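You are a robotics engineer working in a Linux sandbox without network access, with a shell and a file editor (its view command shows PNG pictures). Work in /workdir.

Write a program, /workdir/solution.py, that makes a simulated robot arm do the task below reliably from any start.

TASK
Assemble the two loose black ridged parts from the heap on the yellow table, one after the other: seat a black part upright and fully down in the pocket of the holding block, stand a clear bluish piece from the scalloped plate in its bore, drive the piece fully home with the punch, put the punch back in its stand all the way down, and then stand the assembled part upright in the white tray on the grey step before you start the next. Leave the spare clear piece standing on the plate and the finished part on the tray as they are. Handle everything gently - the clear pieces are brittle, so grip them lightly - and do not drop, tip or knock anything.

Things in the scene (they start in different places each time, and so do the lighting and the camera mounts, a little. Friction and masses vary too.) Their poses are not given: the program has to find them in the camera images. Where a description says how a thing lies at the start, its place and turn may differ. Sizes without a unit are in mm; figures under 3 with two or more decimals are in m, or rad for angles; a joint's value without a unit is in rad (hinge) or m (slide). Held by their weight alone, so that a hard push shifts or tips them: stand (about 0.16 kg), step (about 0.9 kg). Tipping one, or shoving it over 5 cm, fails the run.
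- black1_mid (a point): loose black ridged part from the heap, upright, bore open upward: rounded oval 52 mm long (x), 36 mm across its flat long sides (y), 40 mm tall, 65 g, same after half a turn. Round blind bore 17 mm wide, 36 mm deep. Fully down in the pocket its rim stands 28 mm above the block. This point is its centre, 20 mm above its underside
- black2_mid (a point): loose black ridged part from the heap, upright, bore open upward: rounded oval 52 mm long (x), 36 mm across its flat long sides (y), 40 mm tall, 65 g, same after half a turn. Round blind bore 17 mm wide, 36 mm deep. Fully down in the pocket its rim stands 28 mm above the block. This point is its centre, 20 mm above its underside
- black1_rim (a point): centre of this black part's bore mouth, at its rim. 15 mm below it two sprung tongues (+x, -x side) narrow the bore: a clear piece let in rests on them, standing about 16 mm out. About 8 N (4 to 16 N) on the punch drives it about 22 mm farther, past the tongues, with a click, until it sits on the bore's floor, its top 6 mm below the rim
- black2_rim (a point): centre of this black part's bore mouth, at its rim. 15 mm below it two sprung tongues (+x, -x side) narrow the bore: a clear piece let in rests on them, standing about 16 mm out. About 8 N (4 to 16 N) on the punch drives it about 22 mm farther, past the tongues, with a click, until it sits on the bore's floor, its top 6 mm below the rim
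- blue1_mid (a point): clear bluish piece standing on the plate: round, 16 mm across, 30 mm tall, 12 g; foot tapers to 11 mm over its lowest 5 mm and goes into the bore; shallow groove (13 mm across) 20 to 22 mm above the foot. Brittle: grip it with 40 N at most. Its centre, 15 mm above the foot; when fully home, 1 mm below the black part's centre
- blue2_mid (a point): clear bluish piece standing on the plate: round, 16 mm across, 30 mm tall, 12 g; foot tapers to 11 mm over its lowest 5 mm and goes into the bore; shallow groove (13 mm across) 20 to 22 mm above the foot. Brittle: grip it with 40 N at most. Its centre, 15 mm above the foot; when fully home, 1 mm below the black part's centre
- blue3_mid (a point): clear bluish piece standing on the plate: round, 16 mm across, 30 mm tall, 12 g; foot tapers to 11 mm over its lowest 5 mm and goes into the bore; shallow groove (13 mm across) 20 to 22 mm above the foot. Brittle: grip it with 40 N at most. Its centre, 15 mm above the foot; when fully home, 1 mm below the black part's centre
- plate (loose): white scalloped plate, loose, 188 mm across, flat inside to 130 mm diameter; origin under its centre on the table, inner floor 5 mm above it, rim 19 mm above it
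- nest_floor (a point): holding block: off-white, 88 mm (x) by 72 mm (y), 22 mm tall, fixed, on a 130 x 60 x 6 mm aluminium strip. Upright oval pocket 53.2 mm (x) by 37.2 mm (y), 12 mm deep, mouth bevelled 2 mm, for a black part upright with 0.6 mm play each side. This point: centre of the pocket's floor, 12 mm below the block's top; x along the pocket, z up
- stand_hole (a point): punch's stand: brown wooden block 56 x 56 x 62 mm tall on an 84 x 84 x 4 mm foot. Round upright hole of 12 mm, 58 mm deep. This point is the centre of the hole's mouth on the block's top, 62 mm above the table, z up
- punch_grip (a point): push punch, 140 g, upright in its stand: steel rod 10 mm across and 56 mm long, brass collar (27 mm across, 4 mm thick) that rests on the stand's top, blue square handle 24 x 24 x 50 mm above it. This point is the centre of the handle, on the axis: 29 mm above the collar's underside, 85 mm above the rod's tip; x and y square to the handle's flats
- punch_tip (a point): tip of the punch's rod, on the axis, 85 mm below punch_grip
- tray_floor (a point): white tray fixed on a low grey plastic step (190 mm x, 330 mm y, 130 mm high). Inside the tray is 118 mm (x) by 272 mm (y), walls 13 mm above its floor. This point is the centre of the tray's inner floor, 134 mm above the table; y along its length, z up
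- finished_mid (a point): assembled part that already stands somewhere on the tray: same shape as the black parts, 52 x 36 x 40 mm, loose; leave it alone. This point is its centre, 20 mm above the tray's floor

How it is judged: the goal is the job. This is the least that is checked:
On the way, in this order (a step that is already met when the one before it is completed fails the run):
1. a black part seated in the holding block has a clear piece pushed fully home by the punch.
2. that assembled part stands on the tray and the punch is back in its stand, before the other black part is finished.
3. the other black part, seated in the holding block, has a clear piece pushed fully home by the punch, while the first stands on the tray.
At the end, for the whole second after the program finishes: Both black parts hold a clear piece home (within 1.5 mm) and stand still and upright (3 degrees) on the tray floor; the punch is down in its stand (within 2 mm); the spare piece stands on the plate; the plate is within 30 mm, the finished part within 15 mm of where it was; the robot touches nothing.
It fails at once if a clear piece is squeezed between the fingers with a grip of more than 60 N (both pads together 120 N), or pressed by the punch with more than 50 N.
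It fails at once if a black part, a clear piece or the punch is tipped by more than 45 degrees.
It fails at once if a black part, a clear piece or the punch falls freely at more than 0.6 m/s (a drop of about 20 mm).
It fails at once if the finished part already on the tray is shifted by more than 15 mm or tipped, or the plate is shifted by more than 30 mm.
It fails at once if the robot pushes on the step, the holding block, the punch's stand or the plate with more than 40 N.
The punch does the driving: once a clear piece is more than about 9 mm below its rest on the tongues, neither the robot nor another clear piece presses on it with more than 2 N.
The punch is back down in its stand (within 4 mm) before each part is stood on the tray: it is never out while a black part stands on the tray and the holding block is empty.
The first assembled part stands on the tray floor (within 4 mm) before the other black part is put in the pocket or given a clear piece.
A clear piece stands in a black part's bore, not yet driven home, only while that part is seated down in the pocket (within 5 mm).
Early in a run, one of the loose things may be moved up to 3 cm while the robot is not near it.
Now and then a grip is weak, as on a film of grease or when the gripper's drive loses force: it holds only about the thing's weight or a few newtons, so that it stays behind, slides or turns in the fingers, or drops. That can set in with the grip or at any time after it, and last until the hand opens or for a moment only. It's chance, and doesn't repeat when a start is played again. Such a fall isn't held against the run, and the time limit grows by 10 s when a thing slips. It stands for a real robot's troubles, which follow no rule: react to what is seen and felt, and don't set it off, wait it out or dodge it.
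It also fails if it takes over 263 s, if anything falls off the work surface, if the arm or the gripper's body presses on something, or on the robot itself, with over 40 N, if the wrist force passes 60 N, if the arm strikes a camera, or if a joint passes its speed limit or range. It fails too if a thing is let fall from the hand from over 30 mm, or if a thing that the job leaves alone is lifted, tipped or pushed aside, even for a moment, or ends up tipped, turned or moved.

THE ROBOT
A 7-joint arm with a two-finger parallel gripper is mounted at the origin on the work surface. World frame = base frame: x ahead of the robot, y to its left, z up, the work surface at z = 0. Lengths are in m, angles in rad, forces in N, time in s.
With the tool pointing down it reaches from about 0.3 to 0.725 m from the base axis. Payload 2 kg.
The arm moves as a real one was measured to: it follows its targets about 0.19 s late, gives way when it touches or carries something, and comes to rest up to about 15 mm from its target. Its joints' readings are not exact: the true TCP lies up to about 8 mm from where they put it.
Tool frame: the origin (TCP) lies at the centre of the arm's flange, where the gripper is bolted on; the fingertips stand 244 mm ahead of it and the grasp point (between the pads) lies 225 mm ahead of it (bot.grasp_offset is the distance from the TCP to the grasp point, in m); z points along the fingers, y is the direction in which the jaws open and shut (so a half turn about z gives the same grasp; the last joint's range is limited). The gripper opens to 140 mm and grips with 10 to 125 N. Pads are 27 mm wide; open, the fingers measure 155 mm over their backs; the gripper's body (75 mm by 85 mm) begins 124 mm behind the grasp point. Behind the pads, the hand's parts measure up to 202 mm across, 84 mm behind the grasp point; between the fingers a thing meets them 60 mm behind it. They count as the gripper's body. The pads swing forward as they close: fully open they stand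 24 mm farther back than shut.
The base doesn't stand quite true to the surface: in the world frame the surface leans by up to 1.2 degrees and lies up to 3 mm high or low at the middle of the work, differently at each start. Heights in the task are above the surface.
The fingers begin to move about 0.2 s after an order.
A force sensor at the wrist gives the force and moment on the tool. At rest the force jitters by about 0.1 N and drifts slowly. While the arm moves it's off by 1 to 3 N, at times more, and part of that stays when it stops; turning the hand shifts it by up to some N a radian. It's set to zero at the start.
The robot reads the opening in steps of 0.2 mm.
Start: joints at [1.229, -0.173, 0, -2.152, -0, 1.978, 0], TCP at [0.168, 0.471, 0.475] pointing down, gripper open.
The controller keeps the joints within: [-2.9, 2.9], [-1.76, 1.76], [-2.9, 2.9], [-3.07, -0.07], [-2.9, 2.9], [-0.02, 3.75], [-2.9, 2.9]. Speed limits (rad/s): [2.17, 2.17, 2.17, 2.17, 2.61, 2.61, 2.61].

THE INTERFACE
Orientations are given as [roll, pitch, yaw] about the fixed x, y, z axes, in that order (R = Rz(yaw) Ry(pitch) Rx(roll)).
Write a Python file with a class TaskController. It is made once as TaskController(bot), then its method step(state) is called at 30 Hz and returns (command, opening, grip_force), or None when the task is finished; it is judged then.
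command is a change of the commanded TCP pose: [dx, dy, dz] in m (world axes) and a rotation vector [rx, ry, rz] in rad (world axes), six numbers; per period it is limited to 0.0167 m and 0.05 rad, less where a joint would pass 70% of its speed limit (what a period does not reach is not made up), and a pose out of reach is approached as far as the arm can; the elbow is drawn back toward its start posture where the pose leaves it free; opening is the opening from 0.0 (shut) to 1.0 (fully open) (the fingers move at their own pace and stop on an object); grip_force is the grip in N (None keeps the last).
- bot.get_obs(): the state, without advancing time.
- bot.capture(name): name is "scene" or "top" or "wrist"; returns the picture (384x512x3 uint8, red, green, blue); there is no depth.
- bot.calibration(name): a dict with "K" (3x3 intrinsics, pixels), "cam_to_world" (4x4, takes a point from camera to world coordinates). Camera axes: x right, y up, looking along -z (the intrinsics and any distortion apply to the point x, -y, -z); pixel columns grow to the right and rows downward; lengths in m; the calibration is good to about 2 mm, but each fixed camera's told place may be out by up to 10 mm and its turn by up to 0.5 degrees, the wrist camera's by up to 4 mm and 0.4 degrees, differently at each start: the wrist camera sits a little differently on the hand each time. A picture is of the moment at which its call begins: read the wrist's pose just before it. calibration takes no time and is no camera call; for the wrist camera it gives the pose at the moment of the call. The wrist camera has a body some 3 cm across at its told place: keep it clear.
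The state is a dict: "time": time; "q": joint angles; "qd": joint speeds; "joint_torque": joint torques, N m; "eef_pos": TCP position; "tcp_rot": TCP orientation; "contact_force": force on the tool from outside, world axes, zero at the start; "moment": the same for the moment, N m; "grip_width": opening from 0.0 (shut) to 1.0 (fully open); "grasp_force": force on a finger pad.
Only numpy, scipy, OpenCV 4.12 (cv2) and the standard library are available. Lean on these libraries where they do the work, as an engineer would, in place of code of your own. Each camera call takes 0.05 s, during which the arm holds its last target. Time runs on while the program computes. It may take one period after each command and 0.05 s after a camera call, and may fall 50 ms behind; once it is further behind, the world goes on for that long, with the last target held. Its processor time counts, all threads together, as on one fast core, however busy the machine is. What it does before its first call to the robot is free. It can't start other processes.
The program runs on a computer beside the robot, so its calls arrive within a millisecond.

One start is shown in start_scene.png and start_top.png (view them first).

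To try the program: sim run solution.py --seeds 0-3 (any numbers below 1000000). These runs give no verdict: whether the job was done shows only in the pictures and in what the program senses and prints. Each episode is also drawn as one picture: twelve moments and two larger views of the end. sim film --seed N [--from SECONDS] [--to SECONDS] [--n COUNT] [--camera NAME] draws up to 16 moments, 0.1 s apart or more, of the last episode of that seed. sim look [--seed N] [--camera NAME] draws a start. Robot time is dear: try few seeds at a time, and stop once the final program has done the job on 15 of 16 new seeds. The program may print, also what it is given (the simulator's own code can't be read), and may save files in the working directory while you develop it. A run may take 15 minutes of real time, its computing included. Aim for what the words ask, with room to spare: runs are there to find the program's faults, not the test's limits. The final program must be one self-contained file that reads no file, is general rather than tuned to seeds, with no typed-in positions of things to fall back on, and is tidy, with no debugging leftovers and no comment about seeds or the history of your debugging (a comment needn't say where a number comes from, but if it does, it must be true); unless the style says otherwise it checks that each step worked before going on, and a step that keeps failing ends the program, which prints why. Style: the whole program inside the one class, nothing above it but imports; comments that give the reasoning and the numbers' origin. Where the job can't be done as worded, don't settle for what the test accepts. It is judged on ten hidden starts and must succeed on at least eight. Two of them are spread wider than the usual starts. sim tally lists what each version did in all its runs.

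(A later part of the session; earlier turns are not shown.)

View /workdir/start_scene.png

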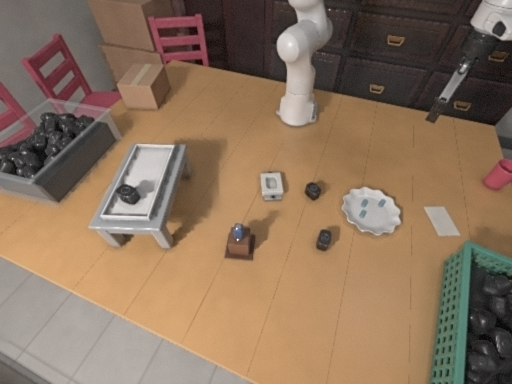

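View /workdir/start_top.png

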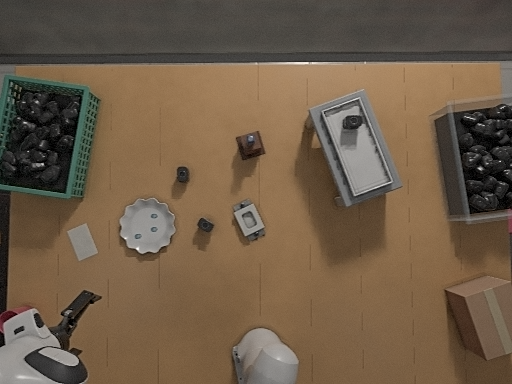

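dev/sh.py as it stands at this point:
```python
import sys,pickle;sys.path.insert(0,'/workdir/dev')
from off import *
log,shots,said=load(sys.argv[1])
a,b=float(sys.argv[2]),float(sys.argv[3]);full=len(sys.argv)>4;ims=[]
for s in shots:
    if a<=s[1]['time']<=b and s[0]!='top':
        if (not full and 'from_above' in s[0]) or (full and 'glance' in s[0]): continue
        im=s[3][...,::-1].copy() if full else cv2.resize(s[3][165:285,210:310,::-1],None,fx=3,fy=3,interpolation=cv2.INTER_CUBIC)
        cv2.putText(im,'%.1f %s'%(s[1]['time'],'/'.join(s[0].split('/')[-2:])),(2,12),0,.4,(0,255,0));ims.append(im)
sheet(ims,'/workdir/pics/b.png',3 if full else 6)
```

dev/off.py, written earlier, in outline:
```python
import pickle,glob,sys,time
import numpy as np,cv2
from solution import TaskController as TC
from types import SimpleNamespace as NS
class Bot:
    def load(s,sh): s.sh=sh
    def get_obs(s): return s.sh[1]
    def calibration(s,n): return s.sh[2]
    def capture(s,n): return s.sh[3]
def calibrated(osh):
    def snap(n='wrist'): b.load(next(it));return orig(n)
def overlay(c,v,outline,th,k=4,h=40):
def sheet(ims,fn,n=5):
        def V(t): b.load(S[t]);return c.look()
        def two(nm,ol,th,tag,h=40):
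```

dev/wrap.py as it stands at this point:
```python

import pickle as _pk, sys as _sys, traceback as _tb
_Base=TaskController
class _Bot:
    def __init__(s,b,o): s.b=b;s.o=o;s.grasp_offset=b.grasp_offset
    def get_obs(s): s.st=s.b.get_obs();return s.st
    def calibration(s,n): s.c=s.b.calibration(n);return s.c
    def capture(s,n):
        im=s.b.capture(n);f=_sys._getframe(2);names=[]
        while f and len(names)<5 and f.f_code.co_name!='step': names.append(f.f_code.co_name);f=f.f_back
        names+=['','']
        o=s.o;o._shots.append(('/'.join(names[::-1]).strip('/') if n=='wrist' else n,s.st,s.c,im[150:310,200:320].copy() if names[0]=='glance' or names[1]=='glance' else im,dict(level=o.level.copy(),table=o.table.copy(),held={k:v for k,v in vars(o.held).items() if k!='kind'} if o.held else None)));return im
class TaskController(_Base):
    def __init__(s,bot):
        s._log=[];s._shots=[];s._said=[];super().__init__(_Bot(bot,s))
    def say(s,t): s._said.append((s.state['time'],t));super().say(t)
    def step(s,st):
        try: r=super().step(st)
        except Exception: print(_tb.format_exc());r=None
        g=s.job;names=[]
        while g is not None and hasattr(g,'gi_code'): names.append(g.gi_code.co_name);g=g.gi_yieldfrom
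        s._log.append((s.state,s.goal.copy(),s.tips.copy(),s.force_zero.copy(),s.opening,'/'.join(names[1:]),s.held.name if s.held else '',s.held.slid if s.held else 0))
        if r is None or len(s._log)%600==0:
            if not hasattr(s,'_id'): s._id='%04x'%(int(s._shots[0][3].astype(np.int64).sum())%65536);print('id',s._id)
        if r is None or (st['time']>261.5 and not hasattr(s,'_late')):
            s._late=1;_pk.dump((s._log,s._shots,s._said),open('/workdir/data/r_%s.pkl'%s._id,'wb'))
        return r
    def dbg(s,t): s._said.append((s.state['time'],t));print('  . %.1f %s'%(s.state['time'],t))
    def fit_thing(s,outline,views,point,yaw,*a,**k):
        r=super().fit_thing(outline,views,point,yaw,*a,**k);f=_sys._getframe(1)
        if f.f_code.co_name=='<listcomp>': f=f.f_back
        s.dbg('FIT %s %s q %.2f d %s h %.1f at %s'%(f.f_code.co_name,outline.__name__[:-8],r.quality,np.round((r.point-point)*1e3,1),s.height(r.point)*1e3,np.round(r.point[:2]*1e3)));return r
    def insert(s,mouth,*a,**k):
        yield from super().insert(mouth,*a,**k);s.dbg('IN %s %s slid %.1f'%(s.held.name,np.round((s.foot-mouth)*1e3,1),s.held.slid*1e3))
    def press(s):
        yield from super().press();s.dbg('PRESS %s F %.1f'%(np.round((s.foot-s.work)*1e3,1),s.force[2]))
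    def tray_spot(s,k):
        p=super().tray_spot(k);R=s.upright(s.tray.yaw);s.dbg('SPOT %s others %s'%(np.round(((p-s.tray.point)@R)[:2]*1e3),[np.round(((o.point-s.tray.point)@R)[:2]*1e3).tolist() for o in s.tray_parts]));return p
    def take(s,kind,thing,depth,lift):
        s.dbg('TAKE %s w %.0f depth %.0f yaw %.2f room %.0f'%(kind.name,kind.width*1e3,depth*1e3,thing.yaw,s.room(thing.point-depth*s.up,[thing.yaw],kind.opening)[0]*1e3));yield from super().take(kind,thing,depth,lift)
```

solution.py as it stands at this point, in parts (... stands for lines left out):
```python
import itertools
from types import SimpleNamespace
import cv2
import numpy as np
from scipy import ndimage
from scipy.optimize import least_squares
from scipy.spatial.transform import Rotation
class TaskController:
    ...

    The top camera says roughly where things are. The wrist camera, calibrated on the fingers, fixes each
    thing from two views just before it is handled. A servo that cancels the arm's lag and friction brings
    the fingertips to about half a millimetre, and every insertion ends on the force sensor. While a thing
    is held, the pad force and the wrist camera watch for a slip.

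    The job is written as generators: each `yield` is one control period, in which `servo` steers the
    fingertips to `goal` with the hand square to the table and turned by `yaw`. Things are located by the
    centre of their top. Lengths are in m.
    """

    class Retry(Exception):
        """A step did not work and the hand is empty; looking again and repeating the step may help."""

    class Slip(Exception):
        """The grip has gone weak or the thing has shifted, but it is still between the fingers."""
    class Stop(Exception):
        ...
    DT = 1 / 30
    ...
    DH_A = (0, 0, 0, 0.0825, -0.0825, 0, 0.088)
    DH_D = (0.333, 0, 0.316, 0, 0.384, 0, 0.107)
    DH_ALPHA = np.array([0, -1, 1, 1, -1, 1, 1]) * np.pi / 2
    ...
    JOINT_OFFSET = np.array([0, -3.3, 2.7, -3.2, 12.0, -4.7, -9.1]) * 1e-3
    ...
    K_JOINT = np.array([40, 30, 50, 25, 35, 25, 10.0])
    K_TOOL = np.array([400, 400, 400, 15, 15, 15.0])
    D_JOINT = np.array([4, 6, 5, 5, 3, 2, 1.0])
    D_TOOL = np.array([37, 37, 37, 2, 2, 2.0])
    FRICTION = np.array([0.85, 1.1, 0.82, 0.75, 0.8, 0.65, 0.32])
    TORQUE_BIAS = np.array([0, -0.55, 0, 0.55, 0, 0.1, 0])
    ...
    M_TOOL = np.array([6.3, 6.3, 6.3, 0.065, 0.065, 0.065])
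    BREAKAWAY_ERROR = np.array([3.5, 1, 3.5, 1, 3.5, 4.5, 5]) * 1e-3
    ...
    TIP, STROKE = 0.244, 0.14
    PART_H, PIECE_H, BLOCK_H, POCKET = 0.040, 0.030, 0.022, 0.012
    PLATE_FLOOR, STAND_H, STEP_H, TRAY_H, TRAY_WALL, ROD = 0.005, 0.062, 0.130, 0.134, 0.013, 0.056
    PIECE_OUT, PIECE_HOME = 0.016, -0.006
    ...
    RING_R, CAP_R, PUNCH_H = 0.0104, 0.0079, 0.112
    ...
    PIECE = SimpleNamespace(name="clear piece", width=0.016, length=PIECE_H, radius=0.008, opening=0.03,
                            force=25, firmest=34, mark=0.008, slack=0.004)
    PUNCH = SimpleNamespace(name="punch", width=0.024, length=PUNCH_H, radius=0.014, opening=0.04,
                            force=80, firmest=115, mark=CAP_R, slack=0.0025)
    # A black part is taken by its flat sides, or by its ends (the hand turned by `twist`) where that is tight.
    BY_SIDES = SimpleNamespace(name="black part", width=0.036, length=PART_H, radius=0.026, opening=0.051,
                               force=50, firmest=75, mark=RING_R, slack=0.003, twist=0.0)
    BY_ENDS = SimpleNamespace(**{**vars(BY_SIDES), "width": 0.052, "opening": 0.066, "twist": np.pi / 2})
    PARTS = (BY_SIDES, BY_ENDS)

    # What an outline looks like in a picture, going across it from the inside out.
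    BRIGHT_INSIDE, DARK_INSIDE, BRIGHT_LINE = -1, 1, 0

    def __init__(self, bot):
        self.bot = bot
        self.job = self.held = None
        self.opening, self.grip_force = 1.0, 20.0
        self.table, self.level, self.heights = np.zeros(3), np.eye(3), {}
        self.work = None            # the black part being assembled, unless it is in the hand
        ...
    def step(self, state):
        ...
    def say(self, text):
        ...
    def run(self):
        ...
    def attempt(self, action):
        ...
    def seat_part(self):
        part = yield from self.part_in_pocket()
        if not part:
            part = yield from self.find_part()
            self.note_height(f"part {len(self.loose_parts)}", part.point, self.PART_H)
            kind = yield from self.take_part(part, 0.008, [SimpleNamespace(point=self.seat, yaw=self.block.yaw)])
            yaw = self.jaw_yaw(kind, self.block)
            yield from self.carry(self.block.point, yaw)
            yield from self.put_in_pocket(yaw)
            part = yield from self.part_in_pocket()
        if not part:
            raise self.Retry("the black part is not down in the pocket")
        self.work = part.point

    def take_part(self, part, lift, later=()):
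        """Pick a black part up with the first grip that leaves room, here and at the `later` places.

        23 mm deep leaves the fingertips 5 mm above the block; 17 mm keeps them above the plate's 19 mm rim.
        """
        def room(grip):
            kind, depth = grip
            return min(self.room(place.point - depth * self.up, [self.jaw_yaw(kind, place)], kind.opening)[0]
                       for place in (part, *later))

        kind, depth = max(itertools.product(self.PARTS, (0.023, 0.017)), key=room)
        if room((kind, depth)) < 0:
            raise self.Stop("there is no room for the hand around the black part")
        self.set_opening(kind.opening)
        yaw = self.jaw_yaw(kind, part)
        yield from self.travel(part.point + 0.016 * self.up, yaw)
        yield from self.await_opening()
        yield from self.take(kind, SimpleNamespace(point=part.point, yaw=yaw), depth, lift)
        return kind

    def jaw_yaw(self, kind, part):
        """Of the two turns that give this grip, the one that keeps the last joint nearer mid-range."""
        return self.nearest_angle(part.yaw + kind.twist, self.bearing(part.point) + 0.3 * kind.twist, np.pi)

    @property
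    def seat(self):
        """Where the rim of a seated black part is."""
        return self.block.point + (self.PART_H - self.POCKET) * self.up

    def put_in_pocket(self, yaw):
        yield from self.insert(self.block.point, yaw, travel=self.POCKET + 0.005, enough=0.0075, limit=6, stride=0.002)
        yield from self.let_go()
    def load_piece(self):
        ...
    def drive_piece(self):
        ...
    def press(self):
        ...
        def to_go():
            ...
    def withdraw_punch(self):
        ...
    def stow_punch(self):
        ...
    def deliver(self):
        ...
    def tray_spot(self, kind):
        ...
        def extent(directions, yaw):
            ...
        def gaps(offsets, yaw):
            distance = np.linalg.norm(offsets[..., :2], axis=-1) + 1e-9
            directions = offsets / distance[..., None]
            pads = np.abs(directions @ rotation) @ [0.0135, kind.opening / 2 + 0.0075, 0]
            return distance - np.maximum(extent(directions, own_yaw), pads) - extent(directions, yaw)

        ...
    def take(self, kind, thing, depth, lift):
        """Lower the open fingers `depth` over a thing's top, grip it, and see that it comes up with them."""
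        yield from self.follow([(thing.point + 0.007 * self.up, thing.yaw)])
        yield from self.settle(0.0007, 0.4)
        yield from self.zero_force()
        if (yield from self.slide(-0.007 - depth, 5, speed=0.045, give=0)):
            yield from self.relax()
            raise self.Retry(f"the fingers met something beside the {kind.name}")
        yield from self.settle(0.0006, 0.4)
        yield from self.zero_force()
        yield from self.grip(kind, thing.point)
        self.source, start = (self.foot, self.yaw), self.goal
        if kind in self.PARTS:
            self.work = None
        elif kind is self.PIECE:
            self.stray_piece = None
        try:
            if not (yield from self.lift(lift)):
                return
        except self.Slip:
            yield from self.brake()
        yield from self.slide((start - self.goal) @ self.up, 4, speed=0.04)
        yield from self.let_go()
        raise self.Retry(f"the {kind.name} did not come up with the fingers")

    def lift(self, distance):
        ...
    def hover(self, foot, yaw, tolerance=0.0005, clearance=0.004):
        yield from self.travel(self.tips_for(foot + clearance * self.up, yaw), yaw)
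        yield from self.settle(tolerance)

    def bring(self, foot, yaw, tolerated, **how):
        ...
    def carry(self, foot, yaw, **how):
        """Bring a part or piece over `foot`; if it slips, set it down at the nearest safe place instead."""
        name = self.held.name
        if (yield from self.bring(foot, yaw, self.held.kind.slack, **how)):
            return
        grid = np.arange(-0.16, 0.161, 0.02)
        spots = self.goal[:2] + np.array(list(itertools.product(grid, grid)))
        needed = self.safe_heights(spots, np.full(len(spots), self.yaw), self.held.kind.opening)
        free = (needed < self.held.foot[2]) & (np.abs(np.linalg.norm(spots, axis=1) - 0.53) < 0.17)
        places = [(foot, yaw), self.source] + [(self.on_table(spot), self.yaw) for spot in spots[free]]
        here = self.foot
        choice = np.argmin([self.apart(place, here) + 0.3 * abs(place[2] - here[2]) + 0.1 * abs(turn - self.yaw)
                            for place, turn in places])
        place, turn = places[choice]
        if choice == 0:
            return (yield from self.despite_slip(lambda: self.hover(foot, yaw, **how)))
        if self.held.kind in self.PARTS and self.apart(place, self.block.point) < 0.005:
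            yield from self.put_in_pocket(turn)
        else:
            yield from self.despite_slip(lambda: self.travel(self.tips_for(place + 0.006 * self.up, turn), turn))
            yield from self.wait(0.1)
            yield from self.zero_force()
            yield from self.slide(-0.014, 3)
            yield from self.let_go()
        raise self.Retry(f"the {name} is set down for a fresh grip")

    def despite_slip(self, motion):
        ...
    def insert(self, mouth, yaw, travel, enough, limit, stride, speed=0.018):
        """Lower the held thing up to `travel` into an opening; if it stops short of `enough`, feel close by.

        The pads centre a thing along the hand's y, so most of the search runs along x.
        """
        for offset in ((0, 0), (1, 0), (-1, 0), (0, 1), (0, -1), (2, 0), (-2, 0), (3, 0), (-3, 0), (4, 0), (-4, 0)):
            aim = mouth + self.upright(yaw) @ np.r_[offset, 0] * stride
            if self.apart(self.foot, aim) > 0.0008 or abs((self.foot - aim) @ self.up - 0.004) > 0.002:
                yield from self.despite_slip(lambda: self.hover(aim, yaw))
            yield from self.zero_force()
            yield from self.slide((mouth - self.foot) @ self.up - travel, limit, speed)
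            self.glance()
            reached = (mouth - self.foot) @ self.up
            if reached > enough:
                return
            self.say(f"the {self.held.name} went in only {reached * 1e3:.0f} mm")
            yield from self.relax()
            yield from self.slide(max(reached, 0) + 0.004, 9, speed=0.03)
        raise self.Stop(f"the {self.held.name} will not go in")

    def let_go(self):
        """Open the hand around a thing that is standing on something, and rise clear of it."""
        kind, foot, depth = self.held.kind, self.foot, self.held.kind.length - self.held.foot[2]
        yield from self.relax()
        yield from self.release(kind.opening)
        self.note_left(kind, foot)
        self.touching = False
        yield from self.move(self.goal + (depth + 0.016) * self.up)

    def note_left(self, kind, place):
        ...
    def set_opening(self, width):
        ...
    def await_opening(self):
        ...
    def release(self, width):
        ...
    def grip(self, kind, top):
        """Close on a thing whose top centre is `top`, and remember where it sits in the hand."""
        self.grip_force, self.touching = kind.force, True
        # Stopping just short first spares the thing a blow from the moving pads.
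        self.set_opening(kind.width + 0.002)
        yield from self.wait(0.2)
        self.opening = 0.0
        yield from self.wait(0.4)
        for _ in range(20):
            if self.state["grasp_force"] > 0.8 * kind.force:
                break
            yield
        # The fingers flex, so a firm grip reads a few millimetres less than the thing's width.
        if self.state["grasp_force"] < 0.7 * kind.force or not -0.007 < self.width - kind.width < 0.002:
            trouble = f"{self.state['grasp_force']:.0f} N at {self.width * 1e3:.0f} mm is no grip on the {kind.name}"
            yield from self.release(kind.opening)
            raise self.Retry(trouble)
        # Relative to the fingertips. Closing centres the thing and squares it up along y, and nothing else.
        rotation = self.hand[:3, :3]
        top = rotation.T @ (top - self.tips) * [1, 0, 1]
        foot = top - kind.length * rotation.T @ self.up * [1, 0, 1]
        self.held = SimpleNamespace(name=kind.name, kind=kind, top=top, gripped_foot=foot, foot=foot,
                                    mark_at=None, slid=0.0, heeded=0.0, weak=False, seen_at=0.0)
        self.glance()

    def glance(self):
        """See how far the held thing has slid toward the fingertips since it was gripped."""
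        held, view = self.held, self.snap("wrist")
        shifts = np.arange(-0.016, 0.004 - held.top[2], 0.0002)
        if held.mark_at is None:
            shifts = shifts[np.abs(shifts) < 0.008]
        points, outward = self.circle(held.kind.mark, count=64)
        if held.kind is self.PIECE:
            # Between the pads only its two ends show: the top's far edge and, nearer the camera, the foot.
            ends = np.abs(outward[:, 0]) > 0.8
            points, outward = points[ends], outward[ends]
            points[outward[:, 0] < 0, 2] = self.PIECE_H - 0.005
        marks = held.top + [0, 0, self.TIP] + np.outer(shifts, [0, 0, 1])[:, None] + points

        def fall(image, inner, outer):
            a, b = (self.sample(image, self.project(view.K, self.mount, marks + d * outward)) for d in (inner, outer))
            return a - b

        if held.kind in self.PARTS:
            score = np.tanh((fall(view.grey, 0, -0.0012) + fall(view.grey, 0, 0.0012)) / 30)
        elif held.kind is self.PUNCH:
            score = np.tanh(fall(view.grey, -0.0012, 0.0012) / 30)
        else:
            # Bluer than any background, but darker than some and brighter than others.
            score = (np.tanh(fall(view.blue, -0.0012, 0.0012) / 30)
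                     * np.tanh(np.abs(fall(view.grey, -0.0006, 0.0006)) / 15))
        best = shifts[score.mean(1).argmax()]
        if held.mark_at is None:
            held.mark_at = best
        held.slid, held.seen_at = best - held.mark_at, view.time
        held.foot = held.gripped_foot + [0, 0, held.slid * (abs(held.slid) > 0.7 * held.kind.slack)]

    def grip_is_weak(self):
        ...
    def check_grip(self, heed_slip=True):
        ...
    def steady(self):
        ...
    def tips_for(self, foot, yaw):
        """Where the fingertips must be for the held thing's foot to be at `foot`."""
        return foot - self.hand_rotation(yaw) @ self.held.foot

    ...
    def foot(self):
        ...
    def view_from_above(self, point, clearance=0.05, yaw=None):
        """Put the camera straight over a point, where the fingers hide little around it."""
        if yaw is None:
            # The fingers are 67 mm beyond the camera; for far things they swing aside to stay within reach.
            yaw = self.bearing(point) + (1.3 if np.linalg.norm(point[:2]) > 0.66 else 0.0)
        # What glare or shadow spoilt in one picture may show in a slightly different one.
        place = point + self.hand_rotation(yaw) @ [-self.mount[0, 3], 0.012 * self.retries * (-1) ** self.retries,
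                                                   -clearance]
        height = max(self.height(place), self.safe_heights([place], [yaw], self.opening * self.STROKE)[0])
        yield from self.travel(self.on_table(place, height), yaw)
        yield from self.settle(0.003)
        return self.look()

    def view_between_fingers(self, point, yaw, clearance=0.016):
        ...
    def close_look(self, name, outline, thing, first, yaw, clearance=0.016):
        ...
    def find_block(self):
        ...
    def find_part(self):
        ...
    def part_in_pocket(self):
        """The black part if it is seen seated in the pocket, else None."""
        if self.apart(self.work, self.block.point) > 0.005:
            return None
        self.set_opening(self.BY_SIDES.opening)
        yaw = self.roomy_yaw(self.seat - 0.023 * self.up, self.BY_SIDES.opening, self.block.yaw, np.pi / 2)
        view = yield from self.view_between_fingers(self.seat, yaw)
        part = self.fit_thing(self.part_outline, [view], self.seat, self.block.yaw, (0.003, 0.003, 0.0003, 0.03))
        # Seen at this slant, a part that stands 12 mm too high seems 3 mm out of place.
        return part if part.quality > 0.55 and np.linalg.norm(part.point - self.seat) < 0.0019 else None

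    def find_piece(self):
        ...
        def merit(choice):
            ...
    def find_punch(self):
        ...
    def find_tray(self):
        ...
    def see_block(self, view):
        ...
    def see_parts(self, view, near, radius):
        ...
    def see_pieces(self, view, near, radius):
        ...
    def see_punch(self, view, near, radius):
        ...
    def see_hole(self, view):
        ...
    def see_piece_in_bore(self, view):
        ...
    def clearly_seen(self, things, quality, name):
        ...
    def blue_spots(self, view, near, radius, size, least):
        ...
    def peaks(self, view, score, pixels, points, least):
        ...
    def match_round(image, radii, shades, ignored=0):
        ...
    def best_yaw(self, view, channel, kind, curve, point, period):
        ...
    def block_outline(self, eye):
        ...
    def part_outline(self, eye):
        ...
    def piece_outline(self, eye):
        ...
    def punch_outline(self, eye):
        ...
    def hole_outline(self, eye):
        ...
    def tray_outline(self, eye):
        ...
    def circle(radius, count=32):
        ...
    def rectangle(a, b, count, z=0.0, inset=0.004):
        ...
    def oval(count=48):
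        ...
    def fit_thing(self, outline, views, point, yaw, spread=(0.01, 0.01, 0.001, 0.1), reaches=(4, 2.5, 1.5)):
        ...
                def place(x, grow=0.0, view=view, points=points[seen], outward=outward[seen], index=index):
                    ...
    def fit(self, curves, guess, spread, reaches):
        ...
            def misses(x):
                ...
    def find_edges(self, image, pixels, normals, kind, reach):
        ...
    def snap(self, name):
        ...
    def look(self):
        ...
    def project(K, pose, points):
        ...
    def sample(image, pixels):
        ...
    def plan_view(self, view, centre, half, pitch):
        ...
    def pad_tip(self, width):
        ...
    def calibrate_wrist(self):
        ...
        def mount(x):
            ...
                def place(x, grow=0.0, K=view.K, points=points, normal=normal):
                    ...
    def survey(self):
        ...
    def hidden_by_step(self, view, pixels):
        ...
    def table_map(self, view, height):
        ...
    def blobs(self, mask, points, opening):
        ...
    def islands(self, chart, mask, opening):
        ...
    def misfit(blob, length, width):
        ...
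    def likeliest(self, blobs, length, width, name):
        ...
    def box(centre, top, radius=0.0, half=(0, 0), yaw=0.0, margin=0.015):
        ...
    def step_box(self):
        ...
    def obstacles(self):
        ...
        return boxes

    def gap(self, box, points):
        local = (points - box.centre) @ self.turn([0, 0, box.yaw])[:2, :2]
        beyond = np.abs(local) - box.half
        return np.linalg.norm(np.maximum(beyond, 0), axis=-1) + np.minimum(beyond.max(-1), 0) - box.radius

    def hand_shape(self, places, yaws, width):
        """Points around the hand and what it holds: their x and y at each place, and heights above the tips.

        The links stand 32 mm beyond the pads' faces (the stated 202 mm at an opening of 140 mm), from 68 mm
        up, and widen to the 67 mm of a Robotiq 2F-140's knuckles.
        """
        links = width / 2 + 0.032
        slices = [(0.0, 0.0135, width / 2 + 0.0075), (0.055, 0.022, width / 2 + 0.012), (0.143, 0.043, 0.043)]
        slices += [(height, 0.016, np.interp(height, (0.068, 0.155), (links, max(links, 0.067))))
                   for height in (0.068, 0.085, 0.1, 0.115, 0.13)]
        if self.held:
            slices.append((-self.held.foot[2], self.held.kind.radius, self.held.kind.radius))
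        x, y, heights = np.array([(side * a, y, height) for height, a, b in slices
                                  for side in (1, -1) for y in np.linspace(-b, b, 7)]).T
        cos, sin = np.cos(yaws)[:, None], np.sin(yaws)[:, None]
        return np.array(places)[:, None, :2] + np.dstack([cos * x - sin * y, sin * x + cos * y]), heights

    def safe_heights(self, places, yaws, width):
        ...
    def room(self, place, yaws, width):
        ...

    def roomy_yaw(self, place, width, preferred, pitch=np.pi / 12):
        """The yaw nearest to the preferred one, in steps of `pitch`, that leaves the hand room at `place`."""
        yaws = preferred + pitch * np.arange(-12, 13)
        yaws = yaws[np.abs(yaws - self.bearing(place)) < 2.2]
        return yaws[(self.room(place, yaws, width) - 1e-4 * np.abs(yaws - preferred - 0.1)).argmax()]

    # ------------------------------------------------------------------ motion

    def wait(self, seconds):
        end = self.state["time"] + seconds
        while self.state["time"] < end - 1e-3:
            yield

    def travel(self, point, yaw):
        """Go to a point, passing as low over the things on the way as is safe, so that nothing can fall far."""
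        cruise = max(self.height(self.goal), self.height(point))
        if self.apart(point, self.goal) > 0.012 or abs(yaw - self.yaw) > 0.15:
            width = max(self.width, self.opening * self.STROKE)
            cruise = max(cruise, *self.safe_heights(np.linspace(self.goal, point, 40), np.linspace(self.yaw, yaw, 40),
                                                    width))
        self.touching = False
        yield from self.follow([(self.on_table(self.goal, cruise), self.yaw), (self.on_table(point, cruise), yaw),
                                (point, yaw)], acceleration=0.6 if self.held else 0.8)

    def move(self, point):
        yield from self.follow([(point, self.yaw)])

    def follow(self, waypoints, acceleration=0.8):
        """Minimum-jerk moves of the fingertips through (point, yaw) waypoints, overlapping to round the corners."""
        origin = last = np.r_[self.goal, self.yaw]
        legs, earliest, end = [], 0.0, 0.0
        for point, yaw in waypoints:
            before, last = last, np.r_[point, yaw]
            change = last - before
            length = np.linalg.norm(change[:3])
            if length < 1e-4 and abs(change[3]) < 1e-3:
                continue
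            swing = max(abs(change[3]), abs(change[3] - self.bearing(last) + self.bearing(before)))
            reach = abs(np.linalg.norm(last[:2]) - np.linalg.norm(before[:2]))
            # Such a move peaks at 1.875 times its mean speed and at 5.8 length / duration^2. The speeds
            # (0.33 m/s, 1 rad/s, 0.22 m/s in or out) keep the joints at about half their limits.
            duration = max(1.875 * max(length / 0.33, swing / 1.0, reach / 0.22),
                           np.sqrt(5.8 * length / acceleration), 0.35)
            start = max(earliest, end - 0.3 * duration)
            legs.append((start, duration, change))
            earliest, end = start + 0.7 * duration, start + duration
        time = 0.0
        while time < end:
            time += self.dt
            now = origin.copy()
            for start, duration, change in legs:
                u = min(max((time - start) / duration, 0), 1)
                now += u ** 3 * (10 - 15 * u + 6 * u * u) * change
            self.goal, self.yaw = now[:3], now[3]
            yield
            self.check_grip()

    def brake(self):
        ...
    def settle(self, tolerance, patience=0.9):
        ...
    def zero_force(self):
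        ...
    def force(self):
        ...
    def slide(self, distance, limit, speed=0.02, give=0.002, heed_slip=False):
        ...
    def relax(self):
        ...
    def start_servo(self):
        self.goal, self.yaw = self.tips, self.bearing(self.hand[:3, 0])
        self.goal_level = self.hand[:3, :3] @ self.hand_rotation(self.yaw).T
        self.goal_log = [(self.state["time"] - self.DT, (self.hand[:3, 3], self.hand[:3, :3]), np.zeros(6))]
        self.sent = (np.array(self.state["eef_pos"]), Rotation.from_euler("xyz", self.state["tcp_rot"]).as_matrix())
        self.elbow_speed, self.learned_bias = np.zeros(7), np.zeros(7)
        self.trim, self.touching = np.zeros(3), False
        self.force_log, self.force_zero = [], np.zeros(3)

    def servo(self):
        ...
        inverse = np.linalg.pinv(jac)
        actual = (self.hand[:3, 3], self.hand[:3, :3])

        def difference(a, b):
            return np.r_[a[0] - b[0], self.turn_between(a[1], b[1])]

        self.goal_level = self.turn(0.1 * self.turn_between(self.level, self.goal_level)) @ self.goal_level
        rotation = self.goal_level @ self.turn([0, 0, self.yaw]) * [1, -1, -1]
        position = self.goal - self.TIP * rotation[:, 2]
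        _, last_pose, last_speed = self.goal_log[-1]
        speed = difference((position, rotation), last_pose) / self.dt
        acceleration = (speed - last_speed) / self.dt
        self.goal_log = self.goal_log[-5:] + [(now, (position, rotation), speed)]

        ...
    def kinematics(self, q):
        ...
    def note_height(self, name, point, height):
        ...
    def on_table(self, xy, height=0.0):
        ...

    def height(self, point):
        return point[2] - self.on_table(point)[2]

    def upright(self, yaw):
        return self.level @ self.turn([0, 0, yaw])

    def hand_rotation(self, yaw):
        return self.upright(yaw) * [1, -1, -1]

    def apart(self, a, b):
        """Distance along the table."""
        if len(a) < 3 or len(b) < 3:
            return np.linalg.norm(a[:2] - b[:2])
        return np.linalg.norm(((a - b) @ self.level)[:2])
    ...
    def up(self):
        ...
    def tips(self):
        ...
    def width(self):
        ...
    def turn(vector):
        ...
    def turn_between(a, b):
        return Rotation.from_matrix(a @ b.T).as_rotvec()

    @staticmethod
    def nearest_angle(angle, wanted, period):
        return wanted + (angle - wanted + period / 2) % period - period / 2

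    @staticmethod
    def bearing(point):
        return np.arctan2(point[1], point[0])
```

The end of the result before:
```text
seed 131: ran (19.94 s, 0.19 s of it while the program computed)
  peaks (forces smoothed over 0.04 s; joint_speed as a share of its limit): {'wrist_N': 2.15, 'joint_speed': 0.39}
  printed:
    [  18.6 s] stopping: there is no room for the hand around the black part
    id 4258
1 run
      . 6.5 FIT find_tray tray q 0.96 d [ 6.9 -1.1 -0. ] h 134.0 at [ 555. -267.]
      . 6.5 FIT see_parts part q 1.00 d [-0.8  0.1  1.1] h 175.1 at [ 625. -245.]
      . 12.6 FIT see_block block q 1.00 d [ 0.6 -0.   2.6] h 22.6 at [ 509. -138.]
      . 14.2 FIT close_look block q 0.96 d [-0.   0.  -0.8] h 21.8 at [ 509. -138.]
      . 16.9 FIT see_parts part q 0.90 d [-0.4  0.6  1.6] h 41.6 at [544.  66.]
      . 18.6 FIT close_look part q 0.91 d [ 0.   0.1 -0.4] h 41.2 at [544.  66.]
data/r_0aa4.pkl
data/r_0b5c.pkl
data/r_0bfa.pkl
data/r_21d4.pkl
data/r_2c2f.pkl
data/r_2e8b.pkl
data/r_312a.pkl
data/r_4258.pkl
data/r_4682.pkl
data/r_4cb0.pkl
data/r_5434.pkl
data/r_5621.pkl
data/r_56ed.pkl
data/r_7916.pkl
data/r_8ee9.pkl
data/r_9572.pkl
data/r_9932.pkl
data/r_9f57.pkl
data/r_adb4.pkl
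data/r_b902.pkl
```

```bash
cd /workdir && timeout 100 python3 dev/sh.py 4258 3 20 full; sim look --seed 131 --camera top
```

View /workdir/pics/b.png

```text
picture: /workdir/pics/look_4.png
```

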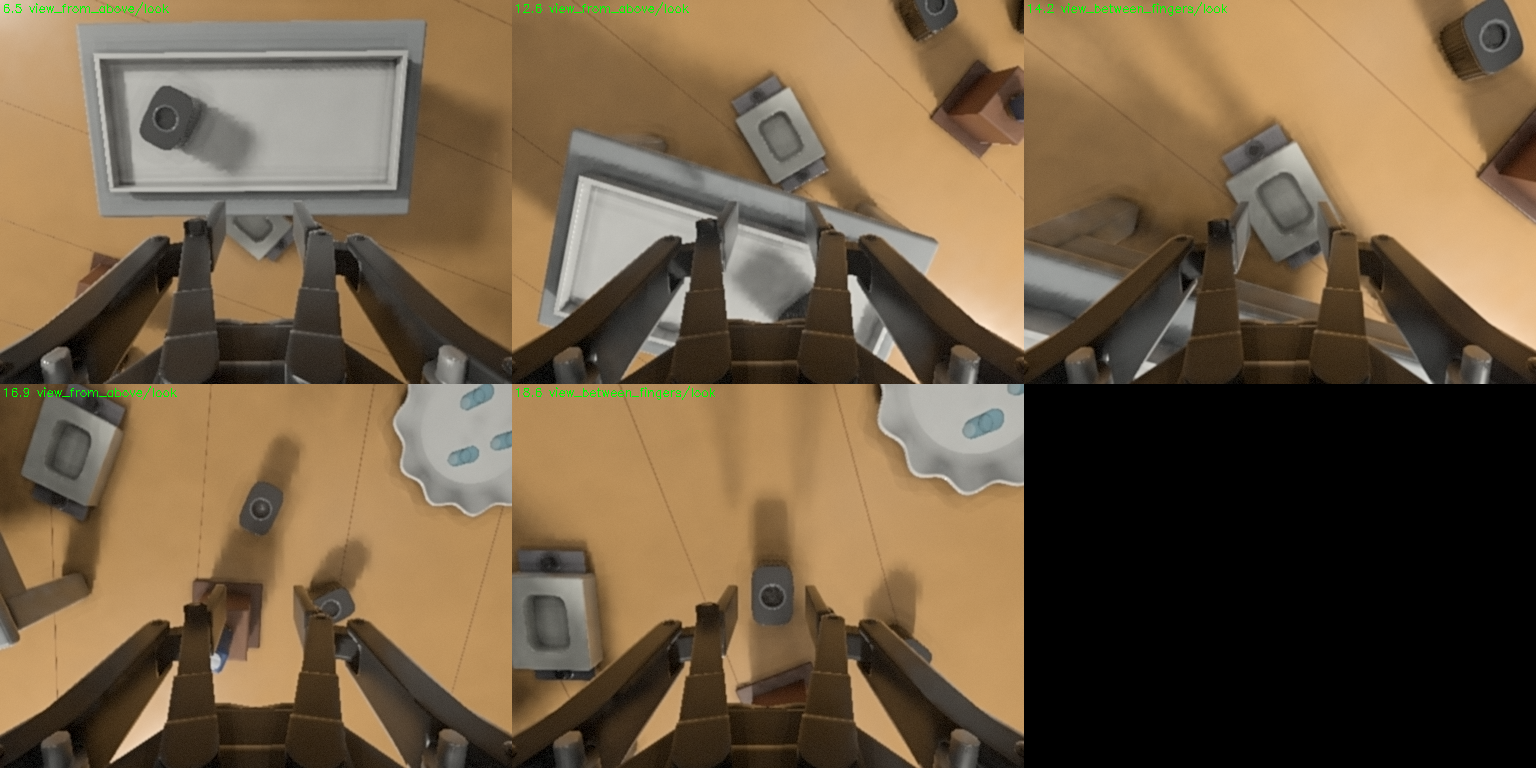

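```bash
cd /workdir && cat > dev/t.py <<'E'
from off import *
for f in sorted(glob.glob('data/r_*.pkl')):
    log,shots,said=load(f[7:11])
    cal=[s for s in shots if 'calibrate_wrist' in s[0]]
    c,b=calibrated(cal)
    if f==sorted(glob.glob('data/r_*.pkl'))[0]: print(c.mount)
    rows=[];ref=None
    def est(s,mode):
        b.load(s);v=c.snap('wrist');h=s[4]['held'];top=h['top']
        sh=np.arange(-0.016,0.004-top[2],0.0002)
        P,o=c.circle(.008,64);e=np.abs(o[:,0])>.8 if mode==0 else o[:,0]>.8 if mode==1 else o[:,0]>.6
        P,o=P[e],o[e];P[o[:,0]<0,2]=.025
        m=top+[0,0,c.TIP]+np.outer(sh,[0,0,1])[:,None]+P
        def fall(im,i,ou):
            a,bb=(c.sample(im,c.project(v.K,c.mount,m+d*o)) for d in(i,ou));return a-bb
        sc=np.tanh(fall(v.blue,-.0012,.0012)/30)*np.tanh(np.abs(fall(v.grey,-.0006,.0006))/15)
        return sh[sc.mean(1).argmax()]*1e3
    for s in shots:
        h=s[4].get('held') if len(s)>4 else None
        if not h or h.get('name')!='clear piece' or 'top' not in h: continue
        if 'grip/glance' in s[0]: ref=[est(s,k) for k in range(3)]
        if 'insert/glance' in s[0] and ref: rows.append(np.round([est(s,k)-ref[0] for k in range(3)],1).tolist()+[round(ref[0],1)])
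    print(f[7:11],rows)
E
timeout 600 python3 dev/t.py
```

```text
[[-0.   -0.98 -0.2  -0.07]
 [-1.    0.    0.   -0.  ]
 [-0.    0.2  -0.98  0.02]
 [ 0.    0.    0.    1.  ]]
0aa4 [[-1.6, -1.2, -1.2, np.float64(-0.0)], [-1.6, -0.8, -0.4, np.float64(-0.0)]]
0b5c [[-2.0, -1.2, -1.4, np.float64(0.8)], [-1.4, -0.6, -1.0, np.float64(0.2)]]
0bfa [[-0.4, -0.6, -0.8, np.float64(0.2)], [-1.2, -1.2, -1.2, np.float64(0.4)]]
21d4 []
2c2f [[-0.8, -0.8, -0.8, np.float64(-0.2)], [-0.6, -1.0, -1.0, np.float64(0.4)]]
2e8b [[-1.6, -1.2, -1.2, np.float64(-0.0)], [-0.8, -0.8, -0.8, np.float64(-0.4)]]
312a [[-1.2, -1.0, -1.0, np.float64(0.6)], [-0.4, -0.8, -0.8, np.float64(-0.6)]]
4258 []
4682 [[-1.0, -1.0, -1.0, np.float64(-0.0)], [-1.6, -0.8, -0.8, np.float64(-0.2)]]
4cb0 [[-0.4, -0.4, -0.4, np.float64(-0.4)], [-1.0, -0.8, -0.4, np.float64(-0.4)]]
5434 [[-1.2, -1.2, -1.2, np.float64(0.6)], [-0.4, -0.6, -0.6, np.float64(-0.6)]]
5621 [[-2.4, -1.4, -1.4, np.float64(-0.2)], [-2.6, -1.4, -1.4, np.float64(-0.2)]]
56ed [[-4.2, -1.8, -1.8, np.float64(-0.6)], [-4.2, -2.0, -2.0, np.float64(-0.6)]]
7916 [[-2.0, -1.4, -1.4, np.float64(-0.6)], [-0.8, -0.8, -0.6, np.float64(-1.0)]]
8ee9 [[-1.0, -1.0, -1.0, np.float64(0.6)], [-0.8, -0.8, -0.8, np.float64(0.2)]]
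9572 [[0.0, -0.6, -0.6, np.float64(-0.4)], [-0.2, -0.4, -0.4, np.float64(-0.8)]]
9932 []
9f57 [[-1.0, -0.6, -0.4, np.float64(-0.6)], [-0.4, -0.4, -0.2, np.float64(-0.2)]]
adb4 [[-1.4, -1.2, -1.2, np.float64(0.6)], [-1.6, -1.0, -1.0, np.float64(0.4)]]
b902 [[-0.2, -0.6, -0.2, np.float64(-0.0)], [0.2, 0.2, 0.2, np.float64(-0.2)]]
```

```bash
cd /workdir && cat > dev/ed.py <<'E'
s=open('solution.py').read()
def rep(a,b,n=1):
    global s
    assert s.count(a)==n,(s.count(a),a)
    s=s.replace(a,b)
rep('''    fingertips to `goal` with the hand square to the table and turned by `yaw`. Things are located by the
    centre of their top. Lengths are in m.
''','''    fingertips to `goal` with the hand turned by `yaw` and square to the table, unless it has to `lean` about
    the jaws' axis toward its camera. Things are located by the centre of their top. Lengths are in m.
''')
rep('''    PARTS = (BY_SIDES, BY_ENDS)
''','''    PARTS = (BY_SIDES, BY_ENDS)
    # Depth below its rim, and lean. 23 mm leaves the fingertips 5 mm above the block, 17 mm keeps them above
    # the plate's 19 mm rim, and 0.3 rad takes the knuckles 3 cm away from a step that stands right beside.
    POSTURES = ((0.023, 0.0), (0.017, 0.0), (0.019, 0.3))
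''')
rep('''            kind = yield from self.take_part(part, 0.008, [SimpleNamespace(point=self.seat, yaw=self.block.yaw)])
            yaw = self.jaw_yaw(kind, self.block)
''','''            seated = SimpleNamespace(point=self.seat, yaw=self.block.yaw)
            kind = yield from self.take_part(part, 0.008, [seated])
            yaw = self.jaw_yaw(kind, seated, self.lean)
''')
a=s.index('    def take_part');b=s.index('    @property\n    def seat(self)')
s=s[:a]+'''    def take_part(self, part, lift, later=()):
        """Pick a black part up with the first grip that leaves room, here and at the `later` places."""
        def room(kind, depth, lean):
            return min(self.room(place.point - depth * self.up, [self.jaw_yaw(kind, place, lean)], kind.opening, lean)
                       for place in (part, *later))[0]

        # Leaning is worth it only for a gain of some 5 mm.
        kind, depth, lean = max(((kind, *posture) for kind in self.PARTS for posture in self.POSTURES),
                                key=lambda grip: room(*grip) - 0.015 * grip[2])
        if room(kind, depth, lean) < 0:
            raise self.Stop("there is no room for the hand around the black part")
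        self.set_opening(kind.opening)
        yaw = self.jaw_yaw(kind, part, lean)
        yield from self.travel(part.point + 0.016 * self.up, yaw, lean)
        yield from self.await_opening()
        yield from self.take(kind, SimpleNamespace(point=part.point, yaw=yaw), depth, lift)
        return kind

    def jaw_yaw(self, kind, part, lean=0.0):
        """Of the two turns that give this grip, the roomier, or else the one nearer the last joint's mid-range."""
        yaw = self.nearest_angle(part.yaw + kind.twist, self.bearing(part.point) + 0.3 * kind.twist, np.pi)
        return self.roomy_yaw(part.point - 0.02 * self.up, kind.opening, yaw, np.pi, lean) if lean else yaw

'''+s[b:]
rep("pads = np.abs(directions @ rotation) @ [0.0135, kind.opening / 2 + 0.0075, 0]","pads = np.abs(directions @ rotation) @ [0.0135 + 0.02 * self.lean, kind.opening / 2 + 0.0075, 0]")
rep("        yield from self.follow([(thing.point + 0.007 * self.up, thing.yaw)])","        yield from self.follow([(thing.point + 0.007 * self.up, thing.yaw, self.lean)])")
rep("        yield from self.travel(self.tips_for(foot + clearance * self.up, yaw), yaw)","        yield from self.travel(self.tips_for(foot + clearance * self.up, yaw), yaw, self.lean)")
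rep("needed = self.safe_heights(spots, np.full(len(spots), self.yaw), self.held.kind.opening)","needed = self.safe_heights(spots, self.yaw, self.held.kind.opening, self.lean)")
rep("free = (needed < self.held.foot[2]) & (","free = (needed < (self.tips - self.foot) @ self.up) & (")
rep('''            yield from self.despite_slip(lambda: self.travel(self.tips_for(place + 0.006 * self.up, turn), turn))
            yield from self.wait(0.1)
''','''            yield from self.despite_slip(lambda: self.hover(place, turn, tolerance=0.005, clearance=0.006))
''')
rep('''            yield from self.slide((mouth - self.foot) @ self.up - travel, limit, speed)
''','''            if not (yield from self.slide((mouth - self.foot) @ self.up - enough, limit, speed)):
                yield from self.slide(enough - travel, limit, speed=0.01)
''')
rep('''        """Lower the held thing up to `travel` into an opening; if it stops short of `enough`, feel close by.

        The pads centre a thing along the hand's y, so most of the search runs along x.
''','''        """Lower the held thing `enough` into an opening, then slowly until it lands, up to `travel` in all.

        If it stops short, feel close by. The pads centre a thing along the hand's y, so most of the search
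        runs along x.
''')
rep("self.held.kind, self.foot, self.held.kind.length - self.held.foot[2]","self.held.kind, self.foot, self.held.kind.length - (self.tips - self.foot) @ self.up")
rep('''        rotation = self.hand[:3, :3]
        top = rotation.T @ (top - self.tips) * [1, 0, 1]
        foot = top - kind.length * rotation.T @ self.up * [1, 0, 1]
        self.held = SimpleNamespace(name=kind.name, kind=kind, top=top, gripped_foot=foot, foot=foot,
''','''        rotation = self.hand[:3, :3]
        top = rotation.T @ (top - self.tips) * [1, 0, 1]
        foot = top - kind.length * rotation.T @ self.up * [1, 0, 1]
        axes = self.hand_rotation(0, self.lean).T @ self.hand_rotation(0)
        self.held = SimpleNamespace(name=kind.name, kind=kind, axes=axes, top=top, gripped_foot=foot, foot=foot,
''')
rep('''            # Between the pads only its two ends show: the top's far edge and, nearer the camera, the foot.
            ends = np.abs(outward[:, 0]) > 0.8
''','''            # Between the pads only its two ends show: the top's far edge and, until it is in the bore, the foot.
            in_bore = self.apart(self.foot, self.work) < 0.005 and (self.foot - self.work) @ self.up < 0
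            ends = (outward[:, 0] if in_bore else np.abs(outward[:, 0])) > 0.8
''')
rep('''        marks = held.top + [0, 0, self.TIP] + np.outer(shifts, [0, 0, 1])[:, None] + points
''','''        marks = held.top + [0, 0, self.TIP] + (np.outer(shifts, [0, 0, 1])[:, None] + points) @ held.axes.T
        outward = outward @ held.axes.T
''')
rep("held.foot = held.gripped_foot + [0, 0, held.slid * (abs(held.slid) > 0.7 * held.kind.slack)]","held.foot = held.gripped_foot + held.axes[:, 2] * held.slid * (abs(held.slid) > 0.7 * held.kind.slack)")
rep('"""See how far the held thing has slid toward the fingertips since it was gripped."""','"""See how far the held thing has slid down between the pads since it was gripped."""')
rep("return foot - self.hand_rotation(yaw) @ self.held.foot","return foot - self.hand_rotation(yaw, self.lean) @ self.held.foot")
rep("self.safe_heights([place], [yaw], self.opening * self.STROKE)[0]","self.safe_heights([place], yaw, self.opening * self.STROKE)[0]")
rep('''        yaw = self.roomy_yaw(self.seat - 0.023 * self.up, self.BY_SIDES.opening, self.block.yaw, np.pi / 2)
''','''        # If there is room, look from the turn at which the part will be gripped.
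        yaw = self.roomy_yaw(self.seat - 0.023 * self.up, self.BY_SIDES.opening, self.block.yaw, np.pi / 2)
        yaw = self.roomy_yaw(self.seat + 0.016 * self.up, self.BY_SIDES.opening, yaw)
''')
a=s.index('    def hand_shape');b=s.index('    # ------------------------------------------------------------------ motion')
s=s[:a]+'''    def hand_shape(self, places, yaws, width, leans):
        """Points around the hand and what it holds, at each place: their x and y, and heights above the tips.

        The links stand 32 mm beyond the pads' faces (the stated 202 mm at an opening of 140 mm), from 68 mm
        up, and widen to the 67 mm of a Robotiq 2F-140's knuckles.
        """
        def outline(slices):
            return np.array([(side * a, y, -back) for back, a, b in slices
                             for side in (1, -1) for y in np.linspace(-b, b, 7)])

        links = width / 2 + 0.032
        points = outline([(0.0, 0.0135, width / 2 + 0.0075), (0.055, 0.022, width / 2 + 0.012), (0.143, 0.043, 0.043)]
                         + [(back, 0.016, np.interp(back, (0.068, 0.155), (links, max(links, 0.067))))
                            for back in (0.068, 0.085, 0.1, 0.115, 0.13)])
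        if self.held:
            radius = self.held.kind.radius
            points = np.vstack([points, self.held.foot + outline([(0, radius, radius)]) @ self.held.axes.T])
        places = np.array(places)[:, :2]
        yaws, leans, _ = np.broadcast_arrays(yaws, leans, places[:, 0])
        points = points * [1, -1, -1] @ Rotation.from_euler("yz", np.c_[-leans, yaws]).inv().as_matrix()
        return places[:, None] + points[..., :2], points[..., 2]

    def safe_heights(self, places, yaws, width, leans=0.0):
        """How high the fingertips must be at each place to clear everything by 12 mm."""
        points, heights = self.hand_shape(places, yaws, width, leans)
        return np.max([np.where(self.gap(box, points) < box.margin, box.top + 0.012 - heights, 0).max(1)
                       for box in self.obstacles()], axis=0)

    def room(self, place, yaws, width, lean=0.0):
        """For each yaw, the gap between the hand at `place` and its surroundings; 12 mm counts as plenty."""
        points, heights = self.hand_shape([place], yaws, width, lean)
        return np.min([np.where(self.height(place) + heights < box.top + 0.002, self.gap(box, points), 0.012).min(1)
                       for box in self.obstacles() if self.apart(box.centre, place) > 0.02], axis=0).clip(max=0.012)

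    def roomy_yaw(self, place, width, preferred, pitch=np.pi / 12, lean=0.0):
        """The yaw nearest to the preferred one, in steps of `pitch`, that leaves the hand room at `place`."""
        yaws = preferred + pitch * np.arange(-12, 13)
        yaws = yaws[np.abs(yaws - self.bearing(place)) < 2.2]
        return yaws[(self.room(place, yaws, width, lean) - 1e-4 * np.abs(yaws - preferred - 0.1)).argmax()]

'''+s[b:]
a=s.index('    def travel(');b=s.index('    def brake')
t=s[a:b]
t=t[:t.index('    def follow')]
s=s.replace(t,'''    def travel(self, point, yaw, lean=0.0):
        """Go to a point, passing as low over the things on the way as is safe, so that nothing can fall far."""
        cruise = max(self.height(self.goal), self.height(point))
        if self.apart(point, self.goal) > 0.012 or abs(yaw - self.yaw) > 0.15 or abs(lean - self.lean) > 0.01:
            way = np.linspace([*self.goal, self.yaw, self.lean], [*point, yaw, lean], 40)
            width = max(self.width, self.opening * self.STROKE)
            cruise = max(cruise, *self.safe_heights(way, way[:, 3], width, way[:, 4]))
        self.touching = False
        yield from self.follow([(self.on_table(self.goal, cruise), self.yaw, self.lean),
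                                (self.on_table(point, cruise), yaw, lean), (point, yaw, lean)],
                               acceleration=0.6 if self.held else 0.8)

    def move(self, point):
        yield from self.follow([(point, self.yaw, self.lean)])

''')
rep('''        """Minimum-jerk moves of the fingertips through (point, yaw) waypoints, overlapping to round the corners."""
        origin = last = np.r_[self.goal, self.yaw]
''','''        """Minimum-jerk moves of the fingertips through (point, yaw, lean), overlapping to round the corners."""
        origin = last = np.r_[self.goal, self.yaw, self.lean]
''')
rep('''        for point, yaw in waypoints:
            before, last = last, np.r_[point, yaw]
            change = last - before
            length = np.linalg.norm(change[:3])
''','''        for waypoint in waypoints:
            before, last = last, np.hstack(waypoint)
            change = last - before
            sway = self.TIP * abs(change[4])
            length = np.linalg.norm(change[:3]) + sway
''')
rep("reach = abs(np.linalg.norm(last[:2]) - np.linalg.norm(before[:2]))","reach = abs(np.linalg.norm(last[:2]) - np.linalg.norm(before[:2])) + 1.5 * sway")
rep("self.goal, self.yaw = now[:3], now[3]","self.goal, self.yaw, self.lean = now[:3], now[3], now[4] * (now[4] > 1e-6)")
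rep("self.goal, self.yaw = self.tips, self.bearing(self.hand[:3, 0])\n        self.goal_level = self.hand[:3, :3] @ self.hand_rotation(self.yaw).T","self.goal, self.yaw, self.lean = self.tips, self.bearing(self.hand[:3, 0]), 0.0\n        self.goal_level = self.hand[:3, :3] @ self.hand_rotation(self.yaw).T")
rep("rotation = self.goal_level @ self.turn([0, 0, self.yaw]) * [1, -1, -1]","rotation = self.goal_level @ self.level.T @ self.hand_rotation(self.yaw, self.lean)")
rep('''    def hand_rotation(self, yaw):
        return self.upright(yaw) * [1, -1, -1]
''','''    def hand_rotation(self, yaw, lean=0.0):
        return self.upright(yaw) @ self.turn([0, -lean, 0]) * [1, -1, -1]
''')
open('solution.py','w').write(s)
E
python3 dev/ed.py && tail -15 solution.py; awk 'length>120' solution.py; grep -n "def bearing" -B2 -A4 solution.py; grep -n "level" solution.py
sed -i "s/yaw %.2f room %.0f'%(kind.name,kind.width\*1e3,depth\*1e3,thing.yaw,s.room(thing.point-depth\*s.up,\[thing.yaw\],kind.opening)/yaw %.2f lean %.1f room %.0f'%(kind.name,kind.width*1e3,depth*1e3,thing.yaw,s.lean,s.room(thing.point-depth*s.up,[thing.yaw],kind.opening,s.lean)/" dev/wrap.py; grep TAKE dev/wrap.py
```

```text
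    @staticmethod
    def turn(vector):
        return cv2.Rodrigues(np.asarray(vector, float))[0]

    @staticmethod
    def turn_between(a, b):
        return Rotation.from_matrix(a @ b.T).as_rotvec()

    @staticmethod
    def nearest_angle(angle, wanted, period):
        return wanted + (angle - wanted + period / 2) % period - period / 2

    @staticmethod
    def bearing(point):
        return np.arctan2(point[1], point[0])
1412-
1413-    @staticmethod
1414:    def bearing(point):
1415-        return np.arctan2(point[1], point[0])
86:        self.table, self.level, self.heights = np.zeros(3), np.eye(3), {}
955:        """Pixels and world points of a level grid about `centre`; columns run along x, rows along y."""
957:        points = centre + np.dstack([x, y]) @ self.level[:, :2].T
1060:            found.append(SimpleNamespace(point=points[0, 0] + self.level @ [column * pitch, row * pitch, 0],
1278:        self.goal_level = self.hand[:3, :3] @ self.hand_rotation(self.yaw).T
1294:        self.goal_level = self.turn(0.1 * self.turn_between(self.level, self.goal_level)) @ self.goal_level
1295:        rotation = self.goal_level @ self.level.T @ self.hand_rotation(self.yaw, self.lean)
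1369:        self.level = self.turn([self.table[2], -self.table[1], 0])
1378:        return self.level @ self.turn([0, 0, yaw])
1387:        return np.linalg.norm(((a - b) @ self.level)[:2])
1391:        return self.level[:, 2]
        s.dbg('TAKE %s w %.0f depth %.0f yaw %.2f lean %.1f room %.0f'%(kind.name,kind.width*1e3,depth*1e3,thing.yaw,s.lean,s.room(thing.point-depth*s.up,[thing.yaw],kind.opening,s.lean)[0]*1e3));yield from super().take(kind,thing,depth,lift)
```

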